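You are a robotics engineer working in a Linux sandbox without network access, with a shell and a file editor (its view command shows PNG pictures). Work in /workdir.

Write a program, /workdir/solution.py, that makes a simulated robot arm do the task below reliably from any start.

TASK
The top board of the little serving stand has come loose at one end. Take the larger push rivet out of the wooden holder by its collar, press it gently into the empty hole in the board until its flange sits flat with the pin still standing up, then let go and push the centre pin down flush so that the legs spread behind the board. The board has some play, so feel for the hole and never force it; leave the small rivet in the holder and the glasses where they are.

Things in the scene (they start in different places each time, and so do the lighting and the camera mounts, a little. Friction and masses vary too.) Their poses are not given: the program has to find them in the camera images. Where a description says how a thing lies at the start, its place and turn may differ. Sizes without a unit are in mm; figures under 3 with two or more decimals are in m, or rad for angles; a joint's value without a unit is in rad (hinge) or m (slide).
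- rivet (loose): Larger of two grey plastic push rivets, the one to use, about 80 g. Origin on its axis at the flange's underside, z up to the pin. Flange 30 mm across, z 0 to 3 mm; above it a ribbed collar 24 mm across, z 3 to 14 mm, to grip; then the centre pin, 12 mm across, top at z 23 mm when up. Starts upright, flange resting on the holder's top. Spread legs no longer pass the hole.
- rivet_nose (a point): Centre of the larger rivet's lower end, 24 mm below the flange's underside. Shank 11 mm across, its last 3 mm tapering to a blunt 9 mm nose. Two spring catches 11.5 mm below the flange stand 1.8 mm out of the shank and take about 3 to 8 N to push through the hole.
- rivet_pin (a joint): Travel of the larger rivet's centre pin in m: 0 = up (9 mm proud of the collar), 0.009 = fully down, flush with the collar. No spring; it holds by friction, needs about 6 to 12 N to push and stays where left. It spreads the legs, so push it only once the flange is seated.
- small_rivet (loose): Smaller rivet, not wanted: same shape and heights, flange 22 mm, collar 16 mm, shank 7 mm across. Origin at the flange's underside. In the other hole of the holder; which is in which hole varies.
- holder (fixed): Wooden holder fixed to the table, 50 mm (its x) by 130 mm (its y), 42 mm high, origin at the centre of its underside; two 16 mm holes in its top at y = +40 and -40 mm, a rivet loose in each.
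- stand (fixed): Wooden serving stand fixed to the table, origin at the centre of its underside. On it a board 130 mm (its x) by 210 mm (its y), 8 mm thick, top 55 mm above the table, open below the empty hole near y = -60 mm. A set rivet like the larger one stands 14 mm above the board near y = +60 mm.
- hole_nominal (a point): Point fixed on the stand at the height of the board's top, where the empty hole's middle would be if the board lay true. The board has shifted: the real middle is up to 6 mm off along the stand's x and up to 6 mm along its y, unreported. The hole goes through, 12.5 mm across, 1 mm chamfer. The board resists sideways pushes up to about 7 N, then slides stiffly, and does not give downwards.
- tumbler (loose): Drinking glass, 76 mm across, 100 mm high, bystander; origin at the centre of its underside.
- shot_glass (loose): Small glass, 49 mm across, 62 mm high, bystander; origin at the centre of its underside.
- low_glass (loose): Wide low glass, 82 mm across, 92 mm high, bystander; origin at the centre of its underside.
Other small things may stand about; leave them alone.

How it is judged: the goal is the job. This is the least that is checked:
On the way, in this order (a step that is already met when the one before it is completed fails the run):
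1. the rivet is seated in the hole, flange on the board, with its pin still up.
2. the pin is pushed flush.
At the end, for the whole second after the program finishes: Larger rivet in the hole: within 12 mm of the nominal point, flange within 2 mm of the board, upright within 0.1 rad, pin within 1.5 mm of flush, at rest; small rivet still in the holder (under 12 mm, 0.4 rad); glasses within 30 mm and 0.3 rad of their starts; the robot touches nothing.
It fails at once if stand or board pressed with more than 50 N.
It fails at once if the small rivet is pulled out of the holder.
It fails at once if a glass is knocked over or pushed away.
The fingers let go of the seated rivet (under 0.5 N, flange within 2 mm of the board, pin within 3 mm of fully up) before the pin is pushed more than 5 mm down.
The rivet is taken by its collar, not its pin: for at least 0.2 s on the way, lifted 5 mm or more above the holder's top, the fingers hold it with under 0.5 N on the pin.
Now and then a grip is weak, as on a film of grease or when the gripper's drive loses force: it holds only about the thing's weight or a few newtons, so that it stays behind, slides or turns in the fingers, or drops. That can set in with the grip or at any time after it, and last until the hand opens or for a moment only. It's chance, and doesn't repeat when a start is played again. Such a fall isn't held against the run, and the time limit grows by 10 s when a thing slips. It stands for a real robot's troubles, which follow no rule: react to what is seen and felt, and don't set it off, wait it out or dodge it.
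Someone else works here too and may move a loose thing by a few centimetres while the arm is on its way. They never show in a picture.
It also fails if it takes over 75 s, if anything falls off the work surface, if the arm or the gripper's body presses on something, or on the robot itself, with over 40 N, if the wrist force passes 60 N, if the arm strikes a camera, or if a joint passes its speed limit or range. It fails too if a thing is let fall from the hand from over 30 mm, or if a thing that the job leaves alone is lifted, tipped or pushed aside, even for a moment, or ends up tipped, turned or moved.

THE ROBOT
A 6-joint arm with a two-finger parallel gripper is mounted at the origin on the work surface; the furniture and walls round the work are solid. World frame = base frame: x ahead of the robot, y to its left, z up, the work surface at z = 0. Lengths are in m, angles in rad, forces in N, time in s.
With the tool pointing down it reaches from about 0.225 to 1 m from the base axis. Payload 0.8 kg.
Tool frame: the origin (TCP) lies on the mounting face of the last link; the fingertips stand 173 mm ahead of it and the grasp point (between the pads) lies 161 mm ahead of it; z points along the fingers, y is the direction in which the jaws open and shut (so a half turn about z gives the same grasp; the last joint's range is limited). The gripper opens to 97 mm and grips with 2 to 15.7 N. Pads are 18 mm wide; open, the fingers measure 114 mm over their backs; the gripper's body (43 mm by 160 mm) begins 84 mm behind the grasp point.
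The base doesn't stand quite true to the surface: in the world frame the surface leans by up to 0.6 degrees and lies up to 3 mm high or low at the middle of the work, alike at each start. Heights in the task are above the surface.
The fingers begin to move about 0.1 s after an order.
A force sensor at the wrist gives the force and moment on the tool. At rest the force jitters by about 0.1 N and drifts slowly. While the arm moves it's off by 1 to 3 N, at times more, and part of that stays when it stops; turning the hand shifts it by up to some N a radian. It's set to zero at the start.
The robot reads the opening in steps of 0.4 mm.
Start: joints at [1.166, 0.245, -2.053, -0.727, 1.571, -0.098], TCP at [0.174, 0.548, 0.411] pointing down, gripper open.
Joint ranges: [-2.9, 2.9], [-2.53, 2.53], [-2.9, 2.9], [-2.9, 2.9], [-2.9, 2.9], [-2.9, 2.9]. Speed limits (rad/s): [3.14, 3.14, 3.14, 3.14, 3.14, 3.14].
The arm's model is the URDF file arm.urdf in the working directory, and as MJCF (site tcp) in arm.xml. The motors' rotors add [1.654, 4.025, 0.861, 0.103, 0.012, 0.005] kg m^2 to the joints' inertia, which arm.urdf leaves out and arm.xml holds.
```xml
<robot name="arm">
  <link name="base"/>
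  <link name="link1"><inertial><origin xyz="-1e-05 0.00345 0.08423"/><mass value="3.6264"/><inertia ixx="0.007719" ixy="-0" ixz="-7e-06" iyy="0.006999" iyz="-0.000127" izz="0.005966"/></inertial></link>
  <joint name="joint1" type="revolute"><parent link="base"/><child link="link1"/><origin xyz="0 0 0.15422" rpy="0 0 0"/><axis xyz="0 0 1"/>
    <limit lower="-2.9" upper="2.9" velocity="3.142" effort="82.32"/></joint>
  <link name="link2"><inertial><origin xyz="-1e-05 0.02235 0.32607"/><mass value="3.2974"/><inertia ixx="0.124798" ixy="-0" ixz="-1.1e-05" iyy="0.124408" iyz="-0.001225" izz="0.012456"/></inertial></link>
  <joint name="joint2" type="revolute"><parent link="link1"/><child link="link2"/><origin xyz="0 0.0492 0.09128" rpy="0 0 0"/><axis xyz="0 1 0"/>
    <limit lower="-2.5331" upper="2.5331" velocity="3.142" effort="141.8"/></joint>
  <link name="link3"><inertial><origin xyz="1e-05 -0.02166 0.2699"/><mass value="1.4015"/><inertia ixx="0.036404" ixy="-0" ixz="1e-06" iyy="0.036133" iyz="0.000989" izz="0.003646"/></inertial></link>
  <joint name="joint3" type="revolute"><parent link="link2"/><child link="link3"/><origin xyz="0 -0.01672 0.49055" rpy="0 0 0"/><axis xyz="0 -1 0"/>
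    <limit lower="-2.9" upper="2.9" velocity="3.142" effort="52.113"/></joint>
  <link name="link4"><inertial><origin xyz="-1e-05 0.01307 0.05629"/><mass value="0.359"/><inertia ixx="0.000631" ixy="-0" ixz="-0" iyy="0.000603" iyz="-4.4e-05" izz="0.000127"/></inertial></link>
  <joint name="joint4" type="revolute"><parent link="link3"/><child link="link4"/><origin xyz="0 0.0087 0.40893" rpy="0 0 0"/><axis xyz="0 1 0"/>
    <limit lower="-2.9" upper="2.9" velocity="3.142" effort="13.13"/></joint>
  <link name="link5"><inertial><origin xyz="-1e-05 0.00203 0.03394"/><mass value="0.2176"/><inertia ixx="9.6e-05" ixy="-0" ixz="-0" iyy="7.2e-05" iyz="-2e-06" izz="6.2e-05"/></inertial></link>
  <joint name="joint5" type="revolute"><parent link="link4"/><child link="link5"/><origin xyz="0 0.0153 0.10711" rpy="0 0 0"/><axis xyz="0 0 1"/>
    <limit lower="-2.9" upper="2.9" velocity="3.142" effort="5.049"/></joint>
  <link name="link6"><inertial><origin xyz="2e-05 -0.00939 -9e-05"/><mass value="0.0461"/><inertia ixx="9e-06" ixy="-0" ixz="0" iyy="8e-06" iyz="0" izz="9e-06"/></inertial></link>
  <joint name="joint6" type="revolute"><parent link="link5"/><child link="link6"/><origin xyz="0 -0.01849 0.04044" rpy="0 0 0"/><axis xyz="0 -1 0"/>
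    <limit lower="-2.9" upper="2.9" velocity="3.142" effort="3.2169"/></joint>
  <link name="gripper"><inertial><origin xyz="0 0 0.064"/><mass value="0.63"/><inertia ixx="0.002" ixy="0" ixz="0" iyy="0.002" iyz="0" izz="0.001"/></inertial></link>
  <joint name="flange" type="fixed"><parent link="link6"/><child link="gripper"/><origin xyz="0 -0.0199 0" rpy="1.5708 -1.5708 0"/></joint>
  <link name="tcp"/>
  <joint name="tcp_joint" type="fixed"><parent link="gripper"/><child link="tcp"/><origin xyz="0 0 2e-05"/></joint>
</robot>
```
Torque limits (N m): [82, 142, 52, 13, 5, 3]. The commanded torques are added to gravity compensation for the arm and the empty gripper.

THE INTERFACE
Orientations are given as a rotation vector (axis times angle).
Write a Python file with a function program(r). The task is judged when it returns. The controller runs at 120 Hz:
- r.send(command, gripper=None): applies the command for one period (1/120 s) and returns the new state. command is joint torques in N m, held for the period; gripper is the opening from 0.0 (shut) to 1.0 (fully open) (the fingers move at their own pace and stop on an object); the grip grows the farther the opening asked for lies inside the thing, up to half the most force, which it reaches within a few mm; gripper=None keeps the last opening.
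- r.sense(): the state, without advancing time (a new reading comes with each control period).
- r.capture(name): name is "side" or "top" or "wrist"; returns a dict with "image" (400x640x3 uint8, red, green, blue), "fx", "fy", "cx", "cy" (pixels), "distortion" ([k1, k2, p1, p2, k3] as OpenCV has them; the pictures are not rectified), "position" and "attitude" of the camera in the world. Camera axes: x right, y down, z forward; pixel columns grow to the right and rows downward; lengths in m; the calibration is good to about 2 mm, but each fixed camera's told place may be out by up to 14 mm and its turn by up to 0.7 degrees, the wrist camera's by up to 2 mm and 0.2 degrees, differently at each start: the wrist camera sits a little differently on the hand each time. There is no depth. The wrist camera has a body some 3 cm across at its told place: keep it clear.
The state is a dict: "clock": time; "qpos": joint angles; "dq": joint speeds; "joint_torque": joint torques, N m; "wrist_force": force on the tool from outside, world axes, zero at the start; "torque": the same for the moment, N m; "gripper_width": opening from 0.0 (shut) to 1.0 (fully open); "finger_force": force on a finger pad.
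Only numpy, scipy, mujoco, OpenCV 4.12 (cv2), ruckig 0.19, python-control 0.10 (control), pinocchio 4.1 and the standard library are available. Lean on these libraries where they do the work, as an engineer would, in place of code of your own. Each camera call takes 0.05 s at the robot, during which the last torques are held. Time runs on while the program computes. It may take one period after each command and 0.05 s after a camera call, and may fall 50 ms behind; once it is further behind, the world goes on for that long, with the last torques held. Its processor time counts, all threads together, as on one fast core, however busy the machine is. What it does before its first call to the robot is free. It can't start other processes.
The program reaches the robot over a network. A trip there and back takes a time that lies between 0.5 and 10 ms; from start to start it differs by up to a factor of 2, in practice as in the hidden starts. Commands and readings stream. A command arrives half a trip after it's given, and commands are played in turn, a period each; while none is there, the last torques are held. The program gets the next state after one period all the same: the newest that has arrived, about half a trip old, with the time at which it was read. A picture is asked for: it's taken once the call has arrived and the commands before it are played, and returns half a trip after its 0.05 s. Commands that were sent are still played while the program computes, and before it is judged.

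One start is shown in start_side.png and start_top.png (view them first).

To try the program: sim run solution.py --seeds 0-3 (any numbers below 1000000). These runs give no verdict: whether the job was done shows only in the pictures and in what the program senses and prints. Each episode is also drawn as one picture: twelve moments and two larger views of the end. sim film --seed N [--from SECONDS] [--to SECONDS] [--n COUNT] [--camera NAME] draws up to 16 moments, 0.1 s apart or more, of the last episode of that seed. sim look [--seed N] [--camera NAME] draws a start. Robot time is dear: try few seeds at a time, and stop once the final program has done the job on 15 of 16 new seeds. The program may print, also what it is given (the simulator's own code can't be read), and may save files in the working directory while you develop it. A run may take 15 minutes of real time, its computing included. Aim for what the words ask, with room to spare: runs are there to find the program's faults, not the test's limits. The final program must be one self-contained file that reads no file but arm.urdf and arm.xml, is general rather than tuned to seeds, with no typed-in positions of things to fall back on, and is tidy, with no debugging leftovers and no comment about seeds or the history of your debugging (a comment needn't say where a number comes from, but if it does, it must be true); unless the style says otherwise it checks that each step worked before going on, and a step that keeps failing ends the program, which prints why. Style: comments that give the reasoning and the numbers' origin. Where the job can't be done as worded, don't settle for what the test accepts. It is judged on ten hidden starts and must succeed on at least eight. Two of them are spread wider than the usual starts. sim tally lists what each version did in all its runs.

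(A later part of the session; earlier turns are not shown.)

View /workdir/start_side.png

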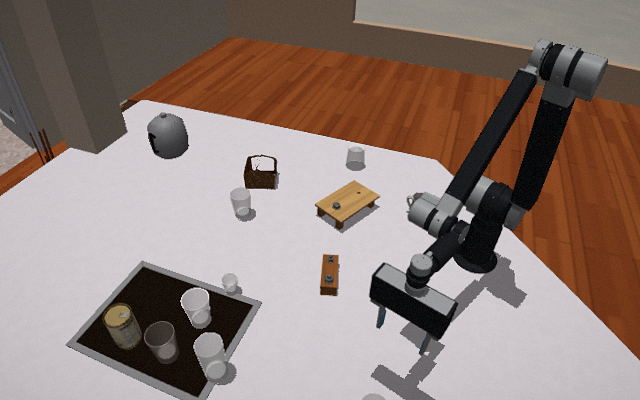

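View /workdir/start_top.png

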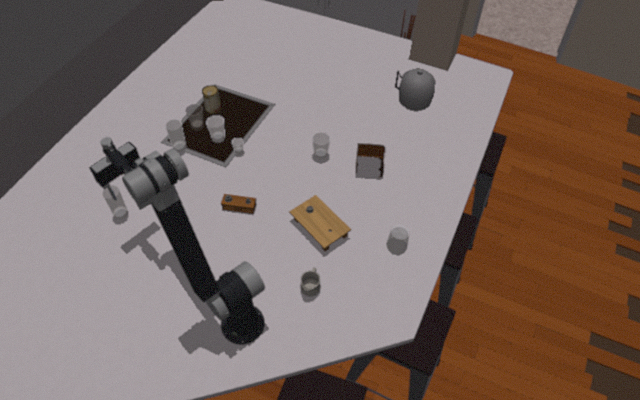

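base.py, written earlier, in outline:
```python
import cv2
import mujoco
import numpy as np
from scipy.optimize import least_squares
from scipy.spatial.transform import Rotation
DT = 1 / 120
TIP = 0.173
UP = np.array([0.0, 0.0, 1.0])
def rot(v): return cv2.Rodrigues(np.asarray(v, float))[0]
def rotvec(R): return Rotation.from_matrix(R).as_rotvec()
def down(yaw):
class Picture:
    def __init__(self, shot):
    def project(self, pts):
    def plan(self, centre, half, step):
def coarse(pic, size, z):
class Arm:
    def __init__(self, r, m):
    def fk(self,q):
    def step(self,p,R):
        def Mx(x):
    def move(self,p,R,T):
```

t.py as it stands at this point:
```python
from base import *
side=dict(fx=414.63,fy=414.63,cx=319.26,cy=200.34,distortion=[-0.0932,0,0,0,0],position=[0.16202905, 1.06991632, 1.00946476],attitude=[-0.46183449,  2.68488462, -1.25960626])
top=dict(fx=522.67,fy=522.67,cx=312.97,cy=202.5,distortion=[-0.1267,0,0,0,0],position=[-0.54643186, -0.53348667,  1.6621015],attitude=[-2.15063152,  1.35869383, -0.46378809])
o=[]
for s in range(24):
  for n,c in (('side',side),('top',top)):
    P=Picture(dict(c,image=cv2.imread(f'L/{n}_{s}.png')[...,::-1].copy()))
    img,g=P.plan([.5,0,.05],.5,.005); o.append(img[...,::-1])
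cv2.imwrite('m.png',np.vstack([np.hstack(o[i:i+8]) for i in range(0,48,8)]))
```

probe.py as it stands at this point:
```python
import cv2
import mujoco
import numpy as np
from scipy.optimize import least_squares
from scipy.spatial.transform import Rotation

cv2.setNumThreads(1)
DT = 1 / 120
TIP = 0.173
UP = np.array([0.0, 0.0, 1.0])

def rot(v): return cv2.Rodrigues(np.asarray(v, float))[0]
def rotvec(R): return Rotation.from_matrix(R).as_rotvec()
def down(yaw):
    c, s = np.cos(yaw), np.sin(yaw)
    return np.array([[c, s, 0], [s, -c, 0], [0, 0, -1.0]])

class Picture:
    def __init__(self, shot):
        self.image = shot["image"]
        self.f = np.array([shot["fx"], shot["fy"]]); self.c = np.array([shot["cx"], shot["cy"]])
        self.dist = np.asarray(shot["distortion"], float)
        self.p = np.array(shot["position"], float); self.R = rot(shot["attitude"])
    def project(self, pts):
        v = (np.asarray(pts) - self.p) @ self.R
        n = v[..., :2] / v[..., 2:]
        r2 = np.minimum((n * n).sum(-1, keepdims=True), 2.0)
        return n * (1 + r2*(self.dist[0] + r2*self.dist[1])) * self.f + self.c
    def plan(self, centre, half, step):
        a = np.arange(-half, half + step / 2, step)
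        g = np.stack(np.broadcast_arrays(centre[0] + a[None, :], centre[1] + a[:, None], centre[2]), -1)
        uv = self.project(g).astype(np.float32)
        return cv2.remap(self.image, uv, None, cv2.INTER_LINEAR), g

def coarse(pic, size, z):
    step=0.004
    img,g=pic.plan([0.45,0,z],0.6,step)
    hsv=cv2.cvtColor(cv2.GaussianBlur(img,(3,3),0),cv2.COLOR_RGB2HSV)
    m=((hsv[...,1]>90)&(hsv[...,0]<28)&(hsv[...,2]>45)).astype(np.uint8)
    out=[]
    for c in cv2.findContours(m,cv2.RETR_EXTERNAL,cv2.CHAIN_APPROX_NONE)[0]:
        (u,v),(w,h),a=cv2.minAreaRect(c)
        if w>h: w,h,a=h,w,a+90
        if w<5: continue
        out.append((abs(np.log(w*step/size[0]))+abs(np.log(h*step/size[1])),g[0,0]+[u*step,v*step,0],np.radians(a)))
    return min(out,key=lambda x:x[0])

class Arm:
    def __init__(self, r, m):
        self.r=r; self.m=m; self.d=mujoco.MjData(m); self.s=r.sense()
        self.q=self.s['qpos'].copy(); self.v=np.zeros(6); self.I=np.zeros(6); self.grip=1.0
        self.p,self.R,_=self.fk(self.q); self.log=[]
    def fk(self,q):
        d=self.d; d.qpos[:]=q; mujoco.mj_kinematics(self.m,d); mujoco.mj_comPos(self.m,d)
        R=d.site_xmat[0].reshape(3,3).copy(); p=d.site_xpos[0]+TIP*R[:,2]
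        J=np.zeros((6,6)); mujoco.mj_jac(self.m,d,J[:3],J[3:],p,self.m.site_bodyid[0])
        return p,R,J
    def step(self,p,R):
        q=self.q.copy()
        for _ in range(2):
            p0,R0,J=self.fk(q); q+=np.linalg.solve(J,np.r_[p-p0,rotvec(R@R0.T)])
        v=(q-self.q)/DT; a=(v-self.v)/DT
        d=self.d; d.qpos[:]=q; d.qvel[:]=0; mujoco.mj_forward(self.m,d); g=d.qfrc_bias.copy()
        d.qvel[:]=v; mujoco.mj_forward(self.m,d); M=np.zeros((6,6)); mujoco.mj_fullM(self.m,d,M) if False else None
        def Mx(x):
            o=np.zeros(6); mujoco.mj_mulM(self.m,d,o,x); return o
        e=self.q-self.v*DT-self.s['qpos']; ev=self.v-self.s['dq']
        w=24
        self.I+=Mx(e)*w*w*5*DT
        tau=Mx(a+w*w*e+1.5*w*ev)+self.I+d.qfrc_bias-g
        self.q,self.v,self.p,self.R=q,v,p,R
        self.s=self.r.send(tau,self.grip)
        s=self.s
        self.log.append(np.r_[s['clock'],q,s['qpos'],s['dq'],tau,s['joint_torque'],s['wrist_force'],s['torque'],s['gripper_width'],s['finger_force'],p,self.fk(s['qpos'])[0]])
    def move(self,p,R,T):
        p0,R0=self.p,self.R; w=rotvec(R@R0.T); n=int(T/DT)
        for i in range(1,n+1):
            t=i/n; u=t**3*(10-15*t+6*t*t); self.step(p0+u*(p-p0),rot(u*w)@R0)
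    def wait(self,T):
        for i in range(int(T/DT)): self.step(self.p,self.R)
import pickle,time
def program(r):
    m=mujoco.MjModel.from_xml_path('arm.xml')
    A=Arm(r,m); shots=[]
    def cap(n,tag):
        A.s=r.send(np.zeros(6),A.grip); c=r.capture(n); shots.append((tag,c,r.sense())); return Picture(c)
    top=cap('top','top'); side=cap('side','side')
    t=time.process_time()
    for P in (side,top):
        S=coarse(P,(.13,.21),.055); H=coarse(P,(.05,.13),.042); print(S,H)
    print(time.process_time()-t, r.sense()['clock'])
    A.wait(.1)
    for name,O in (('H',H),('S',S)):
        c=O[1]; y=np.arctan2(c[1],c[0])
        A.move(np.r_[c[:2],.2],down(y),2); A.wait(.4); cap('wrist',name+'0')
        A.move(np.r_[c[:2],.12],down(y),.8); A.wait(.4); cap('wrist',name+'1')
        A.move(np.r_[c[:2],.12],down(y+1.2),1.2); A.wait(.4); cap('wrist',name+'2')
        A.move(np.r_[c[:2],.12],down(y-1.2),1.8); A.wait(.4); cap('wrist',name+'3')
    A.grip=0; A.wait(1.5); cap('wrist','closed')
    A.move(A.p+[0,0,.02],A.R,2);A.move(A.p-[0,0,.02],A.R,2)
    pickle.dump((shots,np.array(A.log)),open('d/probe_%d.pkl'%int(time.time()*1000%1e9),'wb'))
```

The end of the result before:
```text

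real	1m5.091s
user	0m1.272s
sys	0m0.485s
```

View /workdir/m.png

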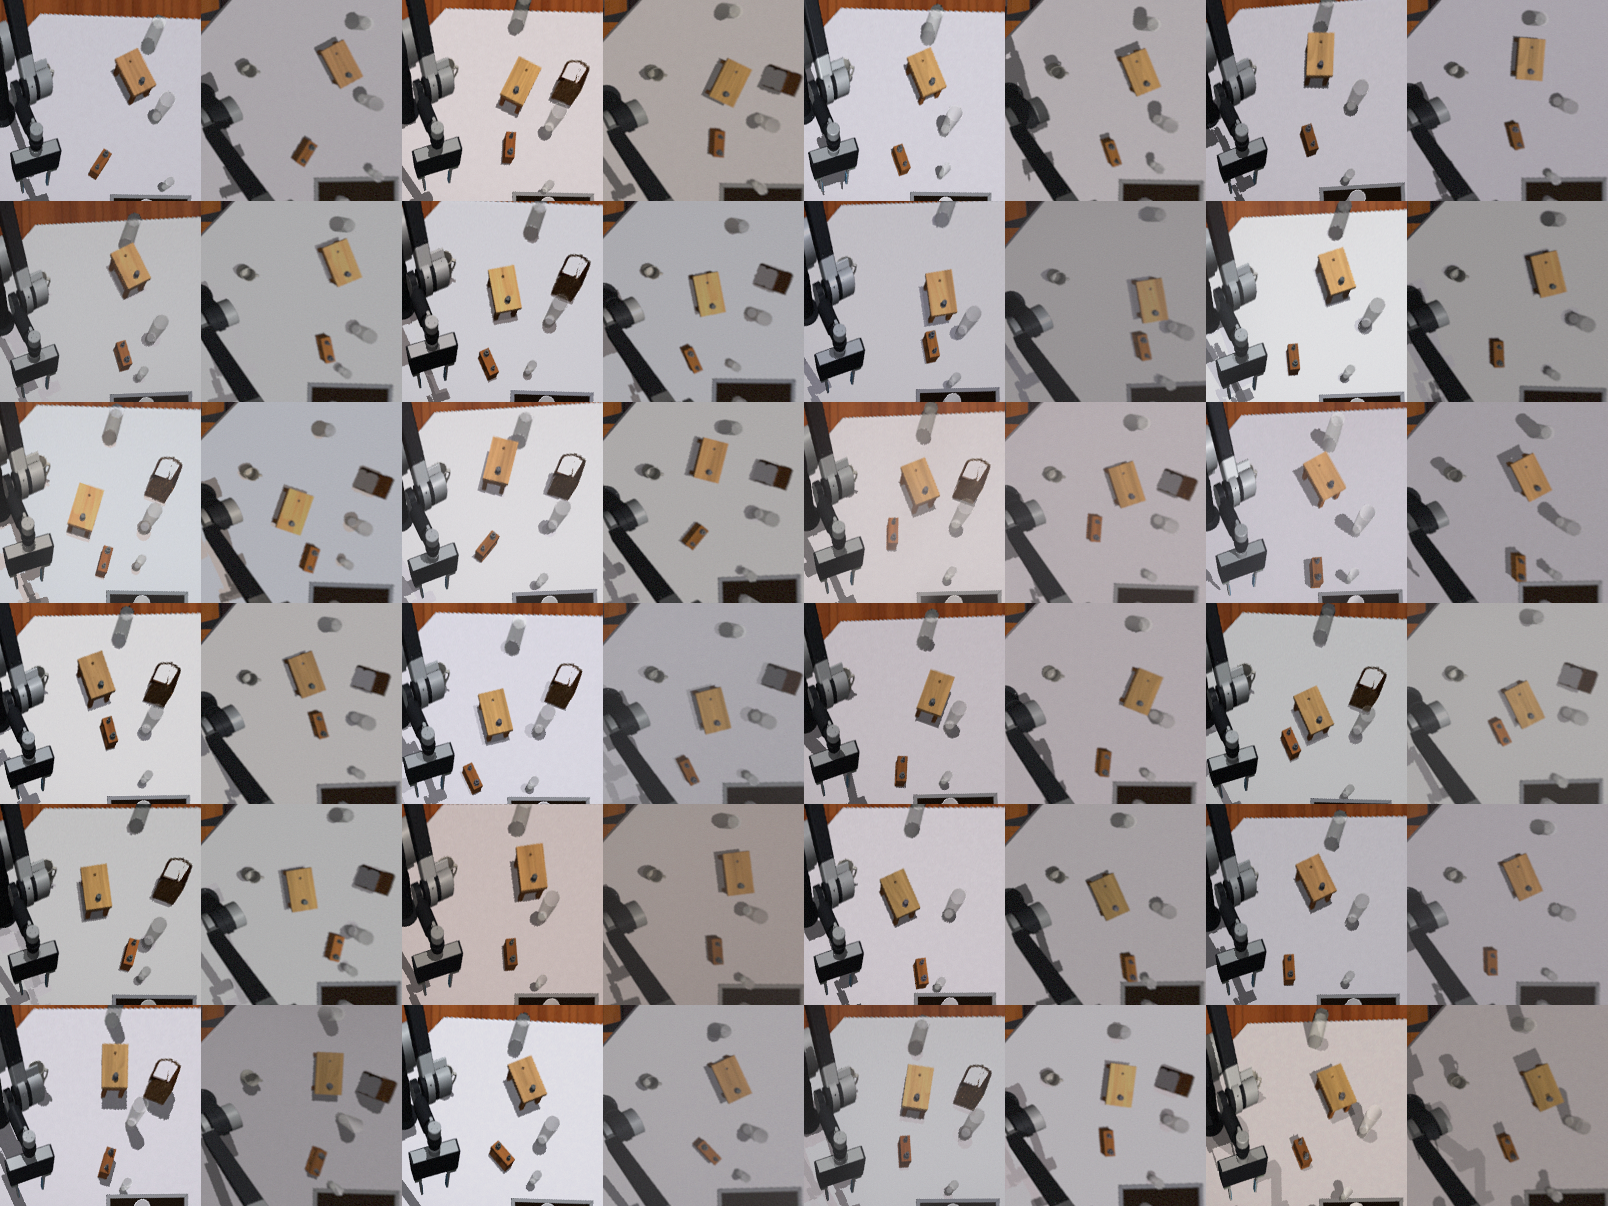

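```bash
cd /workdir; cat >> base.py <<'E'

def woodness(img):
    img = img.astype(np.float32)
    flat = img[::4, ::4].reshape(-1, 3)
    lum = flat.sum(1)
    pale = flat[(np.ptp(flat, axis=1) < 0.1 * lum) & (lum > np.percentile(lum, 50))]
    img /= np.median(pale, axis=0)
    return img[..., 0] - img[..., 2]

def find_block(plans, grid, size, step):
    n = int(0.6 * np.hypot(*size) / step) + 5
    x, y = np.meshgrid(*2 * [np.arange(-n, n + 1) * step])
    total = 0; maps=[]
    angles=np.arange(0, np.pi, np.pi / 12)
    for wood in plans:
        scores = []
        for a in angles:
            out = np.maximum(abs(x * np.cos(a) + y * np.sin(a)) - size[0] / 2, abs(y * np.cos(a) - x * np.sin(a)) - size[1] / 2)
            inside, ring = out < 0, (out > 0.012) & (out < 0.035)
            scores.append(cv2.filter2D(wood, -1, (inside / inside.sum() - ring / ring.sum()).astype(np.float32)))
        maps.append(np.array(scores))
        total = total + cv2.GaussianBlur(cv2.dilate(np.max(scores, 0), np.ones((9, 9))), (0, 0), 2)
    i, j = np.unravel_index(total.argmax(), total.shape)
    return grid[i, j], angles[sum(m[:,max(i-5,0):i+6,max(j-5,0):j+6].max((1,2)) for m in maps).argmax()], total[i, j] / len(plans)

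def survey(pics):
    step = 0.006
    plans = []
    for pic in pics:
        img, grid = pic.plan([0.5, 0, 0.05], 0.6, step)
        plans.append(np.clip((woodness(img) - 0.12) / 0.15, 0, 1))
    stand = find_block(plans, grid, (0.13, 0.21), step)
    d = (grid - stand[0]) @ rot(stand[1] * UP)
    for wood in plans:
        wood[(abs(d[..., 0]) < 0.075) & (abs(d[..., 1]) < 0.115)] = 0
    return stand, find_block(plans, grid, (0.05, 0.13), step)
E
cat > t.py <<'E'
from base import *
import time
side=dict(fx=414.63,fy=414.63,cx=319.26,cy=200.34,distortion=[-0.0932,0,0,0,0],position=[0.16202905, 1.06991632, 1.00946476],attitude=[-0.46183449,  2.68488462, -1.25960626])
top=dict(fx=522.67,fy=522.67,cx=312.97,cy=202.5,distortion=[-0.1267,0,0,0,0],position=[-0.54643186, -0.53348667,  1.6621015],attitude=[-2.15063152,  1.35869383, -0.46378809])
o=[]
for s in range(24):
  Ps=[Picture(dict(c,image=cv2.imread(f'L/{n}_{s}.png')[...,::-1].copy())) for n,c in (('side',side),('top',top))]
  t=time.time(); S,H=survey(Ps); print(s,S[0].round(2),round(S[2],2),H[0].round(2),round(H[2],2),round(time.time()-t,2))
  for P in Ps:
    img,g=P.plan([.5,0,.05],.6,.006); w=cv2.cvtColor(np.clip(woodness(img)*400,0,255).astype(np.uint8),cv2.COLOR_GRAY2BGR)
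    for O,sz,col in ((S,(.13,.21),(0,255,0)),(H,(.05,.13),(0,0,255))):
        cv2.polylines(w,[cv2.boxPoints((tuple((O[0]-g[0,0])[:2]/.006),tuple(np.array(sz)/.006),np.degrees(O[1]))).astype(int)],True,col)
    o.append(w)
cv2.imwrite('m.png',np.vstack([np.hstack(o[i:i+8]) for i in range(0,48,8)]))
E
python t.py
```

View /workdir/m.png

```text
0 [ 0.69 -0.16  0.05] 0.9 [0.51 0.29 0.05] 0.7 0.12
1 [ 0.61 -0.09  0.05] 0.9 [0.55 0.22 0.05] 0.75 0.1
2 [ 0.64 -0.14  0.05] 0.81 [0.51 0.28 0.05] 0.72 0.1
3 [ 0.59 -0.22  0.05] 0.91 [0.53 0.19 0.05] 0.73 0.09
4 [ 0.67 -0.19  0.05] 0.87 [0.62 0.25 0.05] 0.74 0.1
5 [ 0.52 -0.05  0.05] 0.94 [0.44 0.3  0.05] 0.76 0.1
6 [ 0.71 -0.02  0.05] 0.86 [0.66 0.23 0.05] 0.66 0.1
7 [ 0.68 -0.14  0.05] 0.91 [0.45 0.27 0.05] 0.73 0.1
8 [0.45 0.04 0.05] 0.93 [0.53 0.28 0.05] 0.77 0.09
9 [ 0.51 -0.21  0.05] 0.92 [0.44 0.19 0.05] 0.69 0.1
10 [ 0.6  -0.1   0.05] 0.91 [0.45 0.13 0.05] 0.7 0.1
11 [ 0.6  -0.13  0.05] 0.93 [0.55 0.34 0.05] 0.73 0.1
12 [ 0.5  -0.14  0.05] 0.88 [0.57 0.12 0.05] 0.69 0.09
13 [0.51 0.04 0.05] 0.75 [ 0.07 -0.47  0.05] 0.63 0.1
14 [ 0.67 -0.05  0.05] 0.89 [0.48 0.31 0.05] 0.74 0.1
15 [0.56 0.02 0.05] 0.88 [0.45 0.17 0.05] 0.66 0.1
16 [ 0.49 -0.08  0.05] 0.91 [0.66 0.23 0.05] 0.75 0.1
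17 [ 0.66 -0.17  0.05] 0.89 [0.55 0.23 0.05] 0.67 0.09
18 [ 0.5  -0.05  0.05] 0.88 [0.6  0.33 0.05] 0.73 0.09
19 [ 0.56 -0.13  0.05] 0.9 [0.42 0.31 0.05] 0.73 0.09
20 [ 0.6  -0.18  0.05] 0.82 [0.55 0.28 0.05] 0.77 0.1
21 [ 0.63 -0.13  0.05] 0.89 [0.51 0.24 0.05] 0.7 0.11
22 [ 0.57 -0.1   0.05] 0.92 [0.51 0.2  0.05] 0.73 0.1
23 [ 0.67 -0.09  0.05] 0.89 [0.49 0.22 0.05] 0.74 0.1
```

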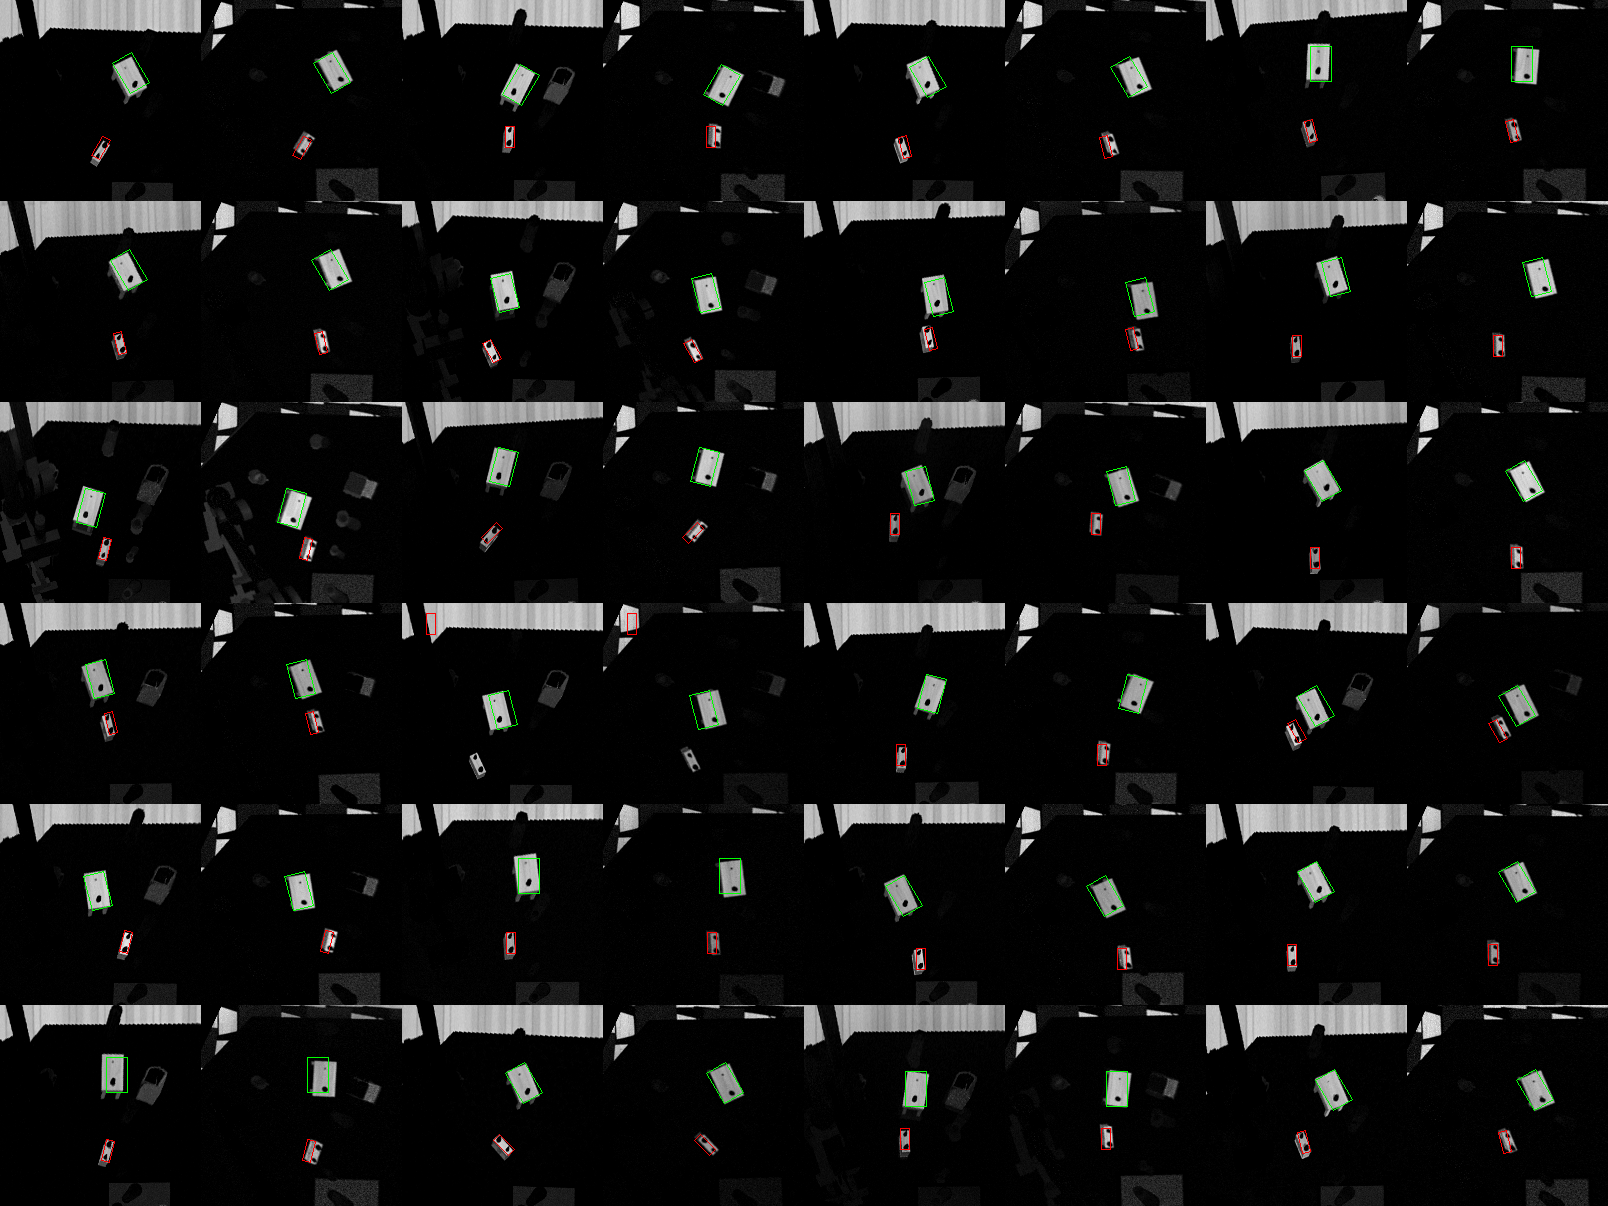

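```bash
cd /workdir; python - <<'E'
s=open('base.py').read()
s=s.replace("""        plans.append(np.clip((woodness(img) - 0.12) / 0.15, 0, 1))
""","""        wood = cv2.morphologyEx(np.clip((woodness(img) - 0.12) / 0.15, 0, 1), cv2.MORPH_CLOSE, np.ones((3, 3)))
        _, labels, stats, _ = cv2.connectedComponentsWithStats((wood > 0.5).astype(np.uint8))
        wood[(labels > 0) & (stats[labels, cv2.CC_STAT_AREA] * step**2 > 0.07)] = 0
        plans.append(wood)
""")
open('base.py','w').write(s)
p=open('probe.py').read(); p=p[p.index('import pickle,time'):]
p=p.replace("""    for P in (side,top):
        S=coarse(P,(.13,.21),.055); H=coarse(P,(.05,.13),.042); print(S,H)
""","    S,H=survey([side,top]); print(S,H)\n").replace("c=O[1]","c=O[0]")
open('probe.py','w').write(s+p)
E
python t.py | awk '{printf "%s | ", $0} NR%2==0{print ""}'; sim run probe.py --seeds 1; ls d
```

```text
0 [ 0.69 -0.16  0.05] 0.91 [0.51 0.29 0.05] 0.75 0.11 | 1 [ 0.61 -0.09  0.05] 0.91 [0.55 0.22 0.05] 0.79 0.1 | 
2 [ 0.64 -0.14  0.05] 0.82 [0.51 0.28 0.05] 0.78 0.1 | 3 [ 0.59 -0.22  0.05] 0.92 [0.53 0.19 0.05] 0.76 0.09 | 
4 [ 0.67 -0.19  0.05] 0.87 [0.62 0.25 0.05] 0.81 0.1 | 5 [ 0.52 -0.05  0.05] 0.94 [0.44 0.3  0.05] 0.82 0.1 | 
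6 [ 0.71 -0.02  0.05] 0.87 [0.66 0.23 0.05] 0.74 0.1 | 7 [ 0.68 -0.14  0.05] 0.91 [0.45 0.27 0.05] 0.77 0.09 | 
8 [0.45 0.04 0.05] 0.93 [0.53 0.28 0.05] 0.83 0.1 | 9 [ 0.51 -0.21  0.05] 0.92 [0.44 0.19 0.05] 0.75 0.09 | 
10 [ 0.6  -0.1   0.05] 0.91 [0.45 0.13 0.05] 0.76 0.09 | 11 [ 0.6  -0.13  0.05] 0.93 [0.55 0.34 0.05] 0.78 0.1 | 
12 [ 0.5  -0.14  0.05] 0.89 [0.57 0.12 0.05] 0.75 0.1 | 13 [0.51 0.04 0.05] 0.76 [0.38 0.35 0.05] 0.58 0.1 | 
14 [ 0.67 -0.05  0.05] 0.9 [0.48 0.31 0.05] 0.8 0.1 | 15 [0.56 0.02 0.05] 0.88 [0.45 0.17 0.05] 0.7 0.1 | 
16 [ 0.49 -0.08  0.05] 0.91 [0.66 0.23 0.05] 0.82 0.1 | 17 [ 0.66 -0.17  0.05] 0.89 [0.55 0.23 0.05] 0.71 0.1 | 
18 [ 0.5  -0.05  0.05] 0.89 [0.6  0.33 0.05] 0.8 0.11 | 19 [ 0.56 -0.13  0.05] 0.91 [0.42 0.31 0.05] 0.78 0.11 | 
20 [ 0.6  -0.18  0.05] 0.83 [0.55 0.28 0.05] 0.8 0.1 | 21 [ 0.63 -0.13  0.05] 0.9 [0.51 0.24 0.05] 0.75 0.1 | 
22 [ 0.57 -0.1   0.05] 0.92 [0.51 0.2  0.05] 0.79 0.1 | 23 [ 0.67 -0.09  0.05] 0.89 [0.49 0.22 0.05] 0.8 0.1 | 
seed 1: ran (22.46 s, 0.08 s of it while the program computed)
  peaks (forces smoothed over 0.04 s; joint_speed as a share of its limit): {'wrist_N': 0.55, 'joint_speed': 0.82}
  printed:
    (array([ 0.584, -0.096,  0.05 ]), np.float64(0.5235987755982988), np.float32(0.92125)) (array([0.53 , 0.216, 0.05 ]), np.float64(0.0), np.float32(0.8157352))
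    0.09009982900000002 0.2083
seed 1 drawn, picture: /workdir/pics/film_4_1.png
1 run
p_side.png
p_top.png
p_wrist.png
probe_214067267.pkl
```

```bash
cd /workdir; cat > t2.py <<'E'
from base import *
import pickle,glob,matplotlib; matplotlib.use('Agg'); import matplotlib.pyplot as plt
shots,L=pickle.load(open(glob.glob('d/probe_*.pkl')[0],'rb'))
class X: pass
m=mujoco.MjModel.from_xml_path('arm.xml'); d=mujoco.MjData(m)
for tag,c,s in shots[2:]:
    d.qpos[:]=s['qpos']; mujoco.mj_kinematics(m,d); R=d.site_xmat[0].reshape(3,3); p=d.site_xpos[0]
    print(tag,(R.T@(c['position']-p)*1e3).round(2),rotvec(R.T@rot(c['attitude'])).round(4))
I=[c['image'][...,::-1] for _,c,_ in shots[2:]]
cv2.imwrite('m.png',np.vstack([np.hstack(I[i:i+3]) for i in (0,3,6)]))
f,a=plt.subplots(10,1,figsize=(16,18)); t=L[:,0]
for j in range(6): a[j].plot(t,L[:,19+j]); b=a[j].twinx(); b.plot(t,L[:,13+j],'r',lw=.5)
a[6].plot(t,(L[:,7:13][1:].T-L[:,1:7][:-1].T).T[:,:].tolist()+[[0]*6]); a[7].plot(t,1e3*(L[:,42:45]-L[:,39:42])); a[7].set_ylim(-3,3);a[7].grid(); a[8].plot(t,L[:,31:34]); a[9].plot(t,L[:,37:39])
plt.tight_layout(); plt.savefig('m2.png',dpi=90)
E
python t2.py
```

View /workdir/m.png

View /workdir/m2.png

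```text
H0 [ 72.78 -18.44  19.32] [-0.2129 -0.2133  1.5599]
H1 [ 72.78 -18.44  19.32] [-0.2129 -0.2133  1.5599]
H2 [ 72.78 -18.45  19.32] [-0.2129 -0.2133  1.5599]
H3 [ 72.78 -18.45  19.32] [-0.2129 -0.2133  1.5599]
S0 [ 72.78 -18.45  19.32] [-0.2129 -0.2133  1.5599]
S1 [ 72.78 -18.45  19.32] [-0.2129 -0.2133  1.5599]
S2 [ 72.8  -18.45  19.32] [-0.2129 -0.2133  1.5598]
S3 [ 72.79 -18.45  19.32] [-0.2129 -0.2133  1.5599]
closed [ 72.79 -18.45  19.32] [-0.2129 -0.2133  1.5599]
```

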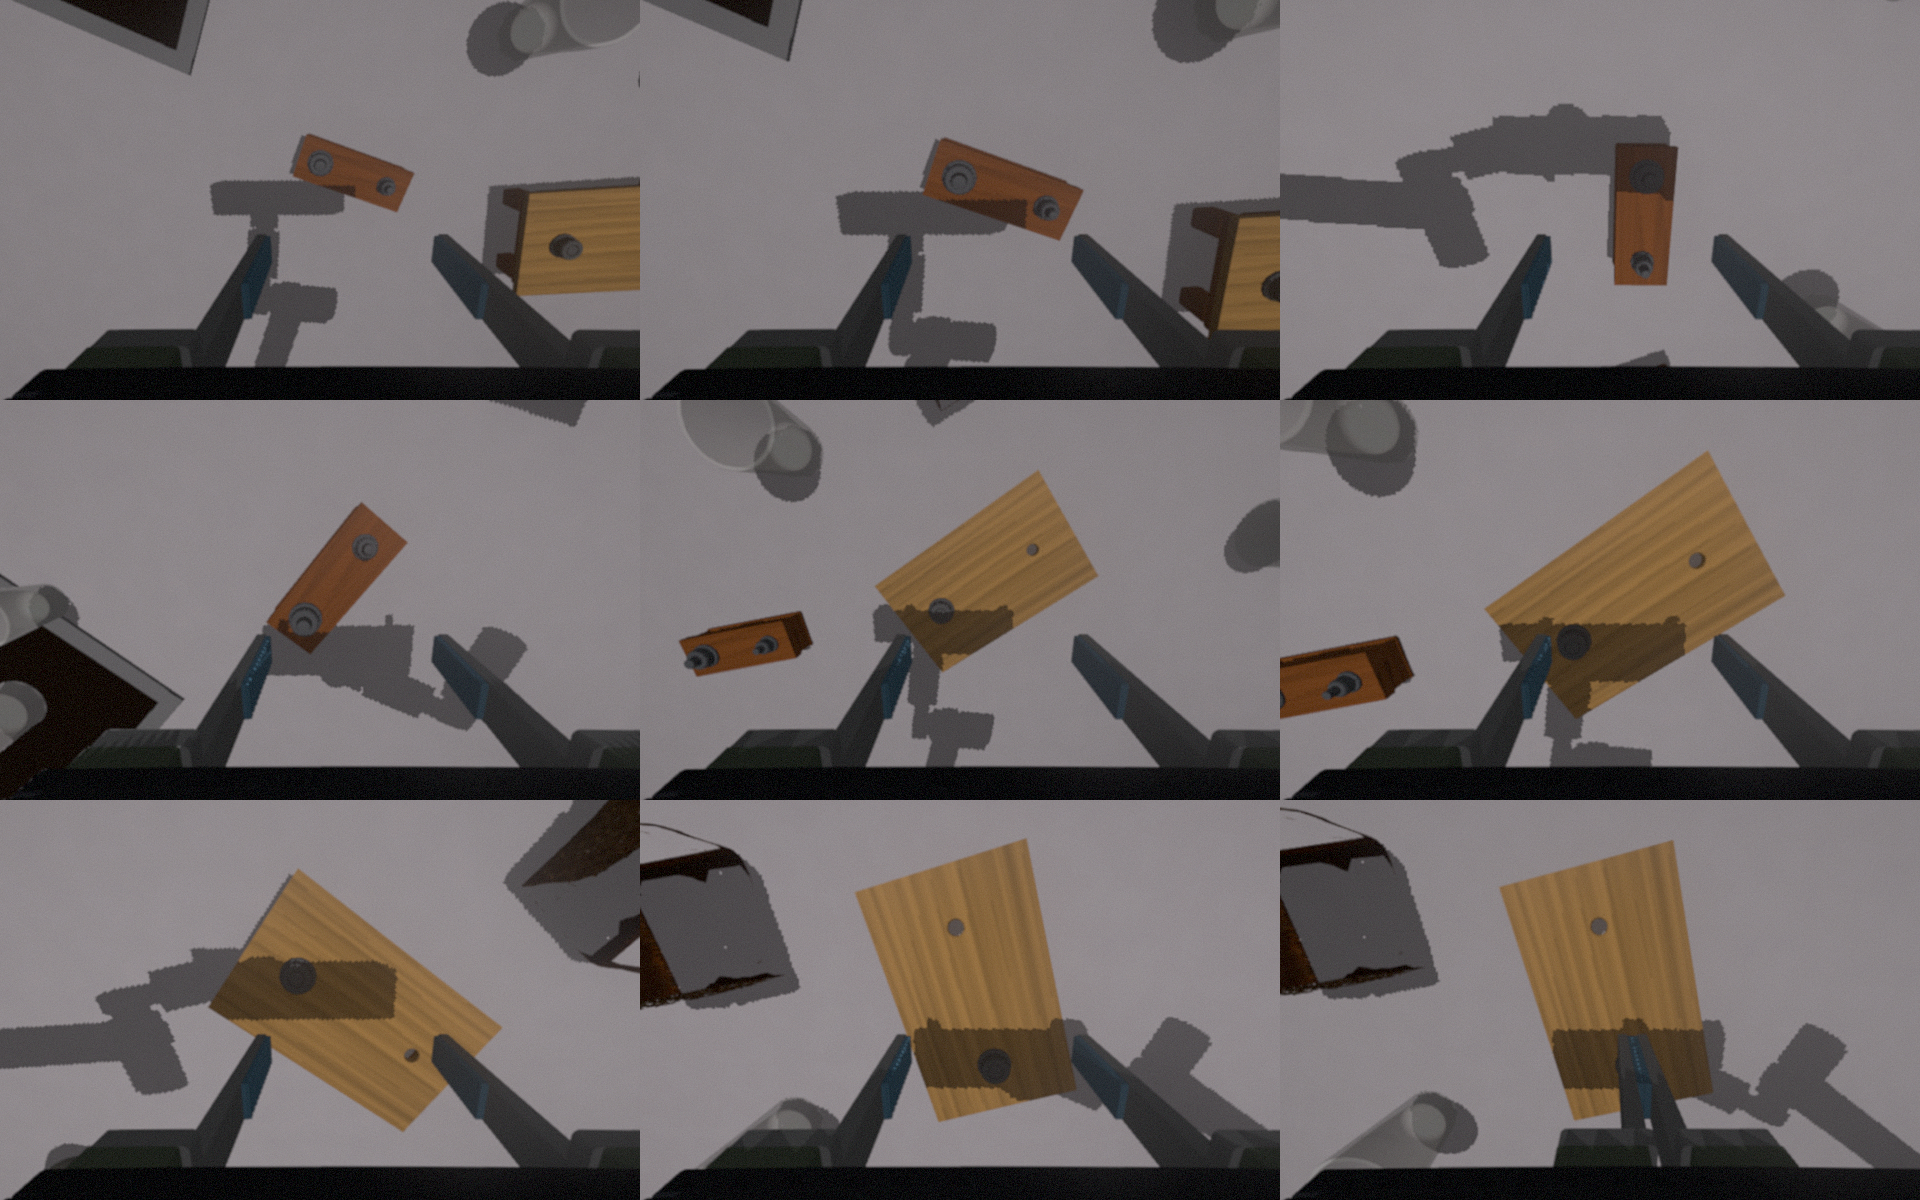

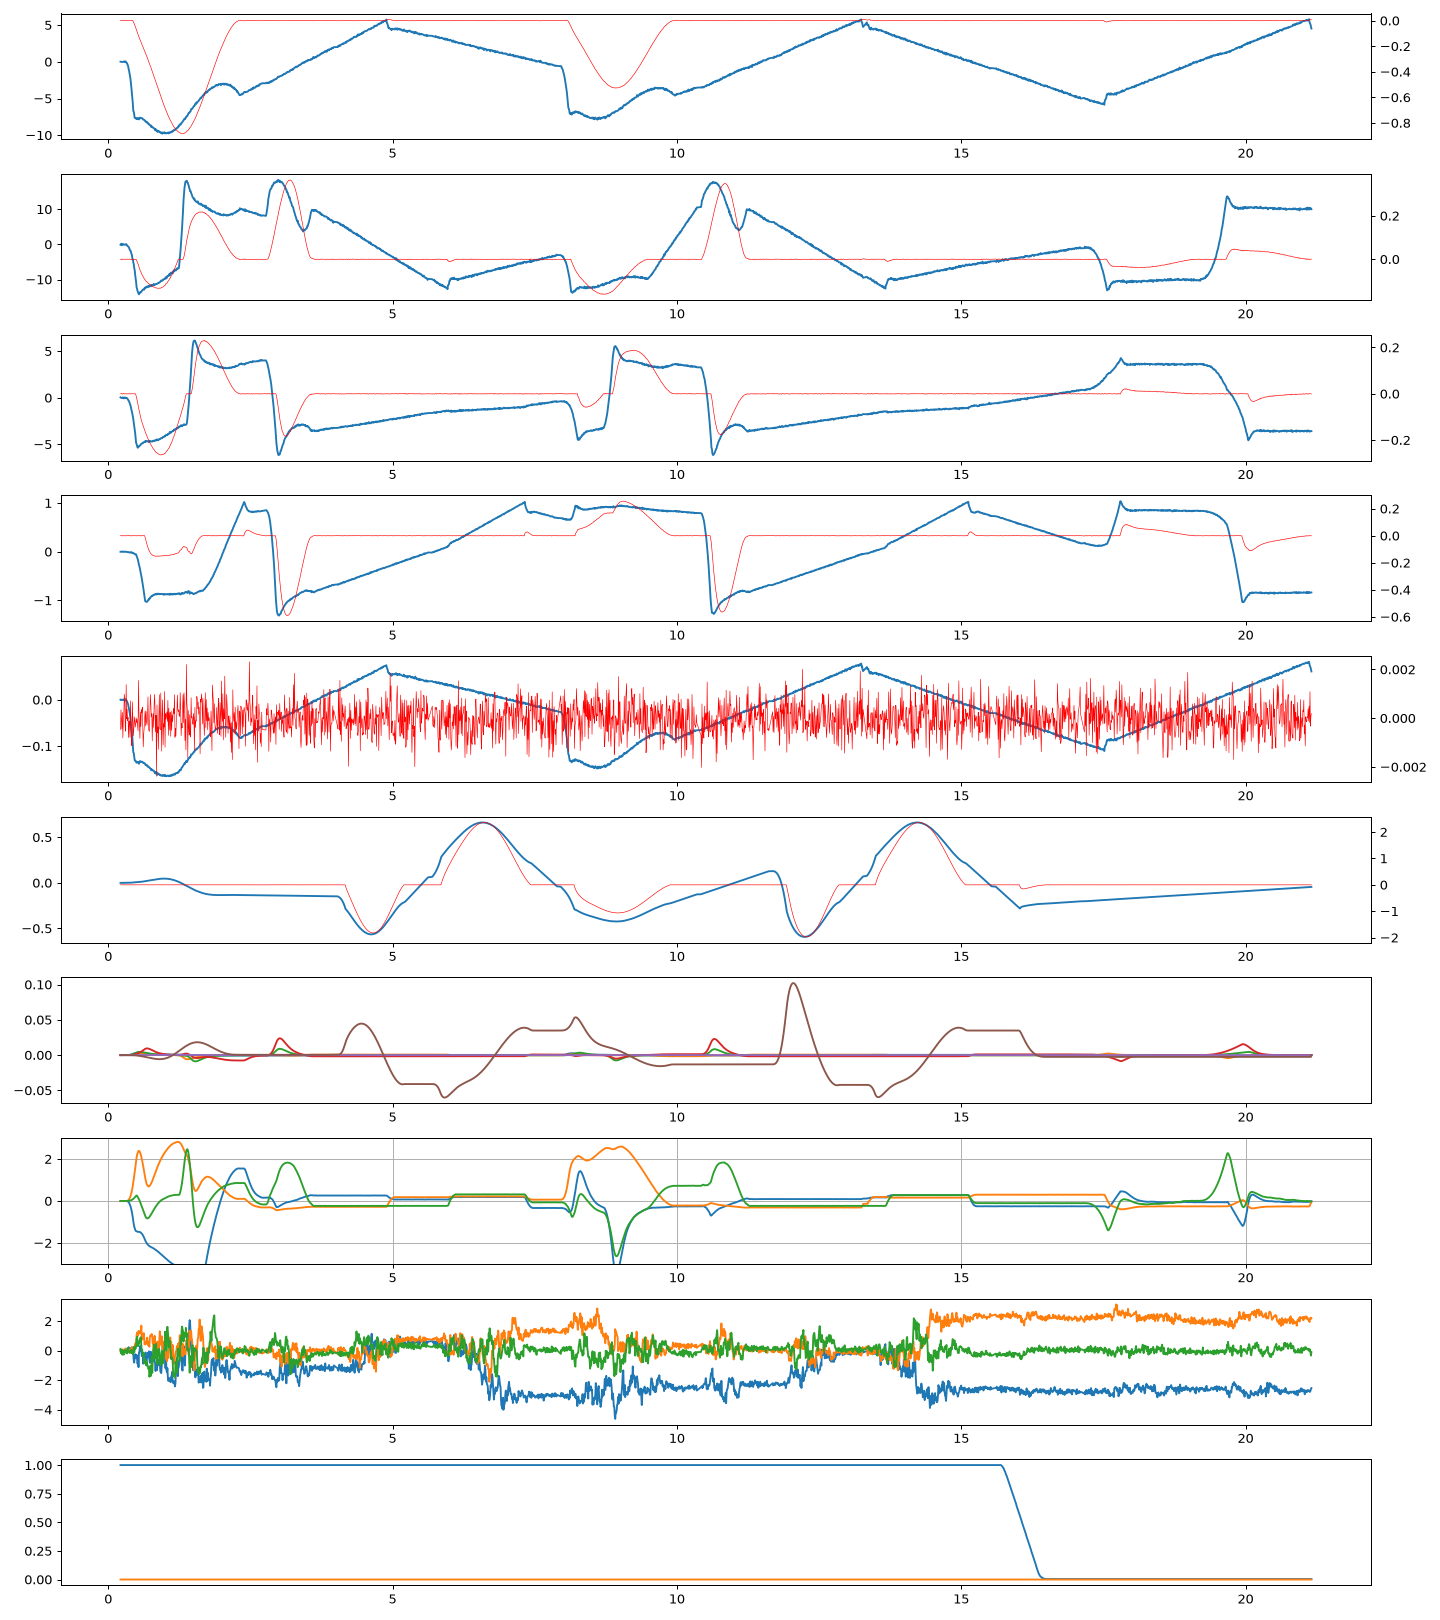

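```bash
cd /workdir; cat > t3.py <<'E'
from base import *
import pickle,glob,matplotlib; matplotlib.use('Agg'); import matplotlib.pyplot as plt
from scipy.signal import savgol_filter as sg
shots,L=pickle.load(open(glob.glob('d/probe_*.pkl')[0],'rb'))
m=mujoco.MjModel.from_xml_path('arm.xml'); d=mujoco.MjData(m)
q,v,tau,jt=L[:,7:13],L[:,13:19],L[:,19:25],L[:,25:31]
a=sg(v,7,2,deriv=1,delta=DT,axis=0); ID=[];G=[]
for i in range(len(q)):
    d.qpos[:]=q[i]; d.qvel[:]=0; d.qacc[:]=0; mujoco.mj_inverse(m,d); g=d.qfrc_inverse.copy(); G.append(g)
    d.qvel[:]=v[i]; d.qacc[:]=a[i]; mujoco.mj_inverse(m,d); ID.append(d.qfrc_inverse-g)
ID=np.array(ID);G=np.array(G)
f,ax=plt.subplots(4,3,figsize=(18,14)); ax=ax.ravel()
fr=np.roll(tau,1,0)-ID
for j in range(6):
    ax[j].scatter(v[:,j],fr[:,j],c=L[:,0],s=3); ax[j].grid()
    k=abs(v[:,j])>.03
    if k.sum()>10: print(j,np.linalg.lstsq(np.c_[np.sign(v[k,j]),v[k,j],np.ones(k.sum())],fr[k,j],rcond=None)[0])
for i,j in enumerate((1,3)):
    ax[6+i].plot(tau[:420,j],'.-'); ax[6+i].plot((jt-G)[:420,j],'.-'); 
k=slice(-260,-130)
ax[8].plot(tau[k,1],'.-');ax[8].plot((jt-G)[k,1],'.-');ax[8].twinx().plot(v[k,1],'r.-')
ax[9].plot(q[:,1][450:900]); ax[10].plot(L[-480:,31:34]); ax[11].plot(L[:,34:37])
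print(np.unique(np.diff(L[:,0]).round(4),return_counts=True))
plt.tight_layout(); plt.savefig('m2.png',dpi=85)
I=[c['image'][...,::-1] for _,c,_ in shots[2:]]
cr=[(1,320,178),(1,407,208),(2,367,176),(3,305,220),(5,417,160),(6,411,255),(7,316,127),(8,357,265)]
o=[cv2.resize(I[i][y-35:y+35,x-35:x+35],None,fx=5,fy=5,interpolation=cv2.INTER_NEAREST) for i,x,y in cr]
cv2.imwrite('m.png',cv2.convertScaleAbs(np.vstack([np.hstack(o[:4]),np.hstack(o[4:])]),alpha=1.6))
E
python t3.py
```

View /workdir/m2.png

View /workdir/m.png

```text
0 [ 2.3173911   4.05974115 -2.3173911 ]
1 [10.07605876  8.74164056 -0.01449713]
2 [ 3.61570472  2.57955164 -0.00779347]
3 [ 8.38331585e-01  3.69013326e-01 -1.49333699e-04]
5 [ 2.29371167e-01  1.82885118e-01 -1.95773261e-04]
(array([0.0083, 0.0084, 0.0666, 0.0667, 0.075 ]), array([1625,  813,    3,    3,    3]))
```

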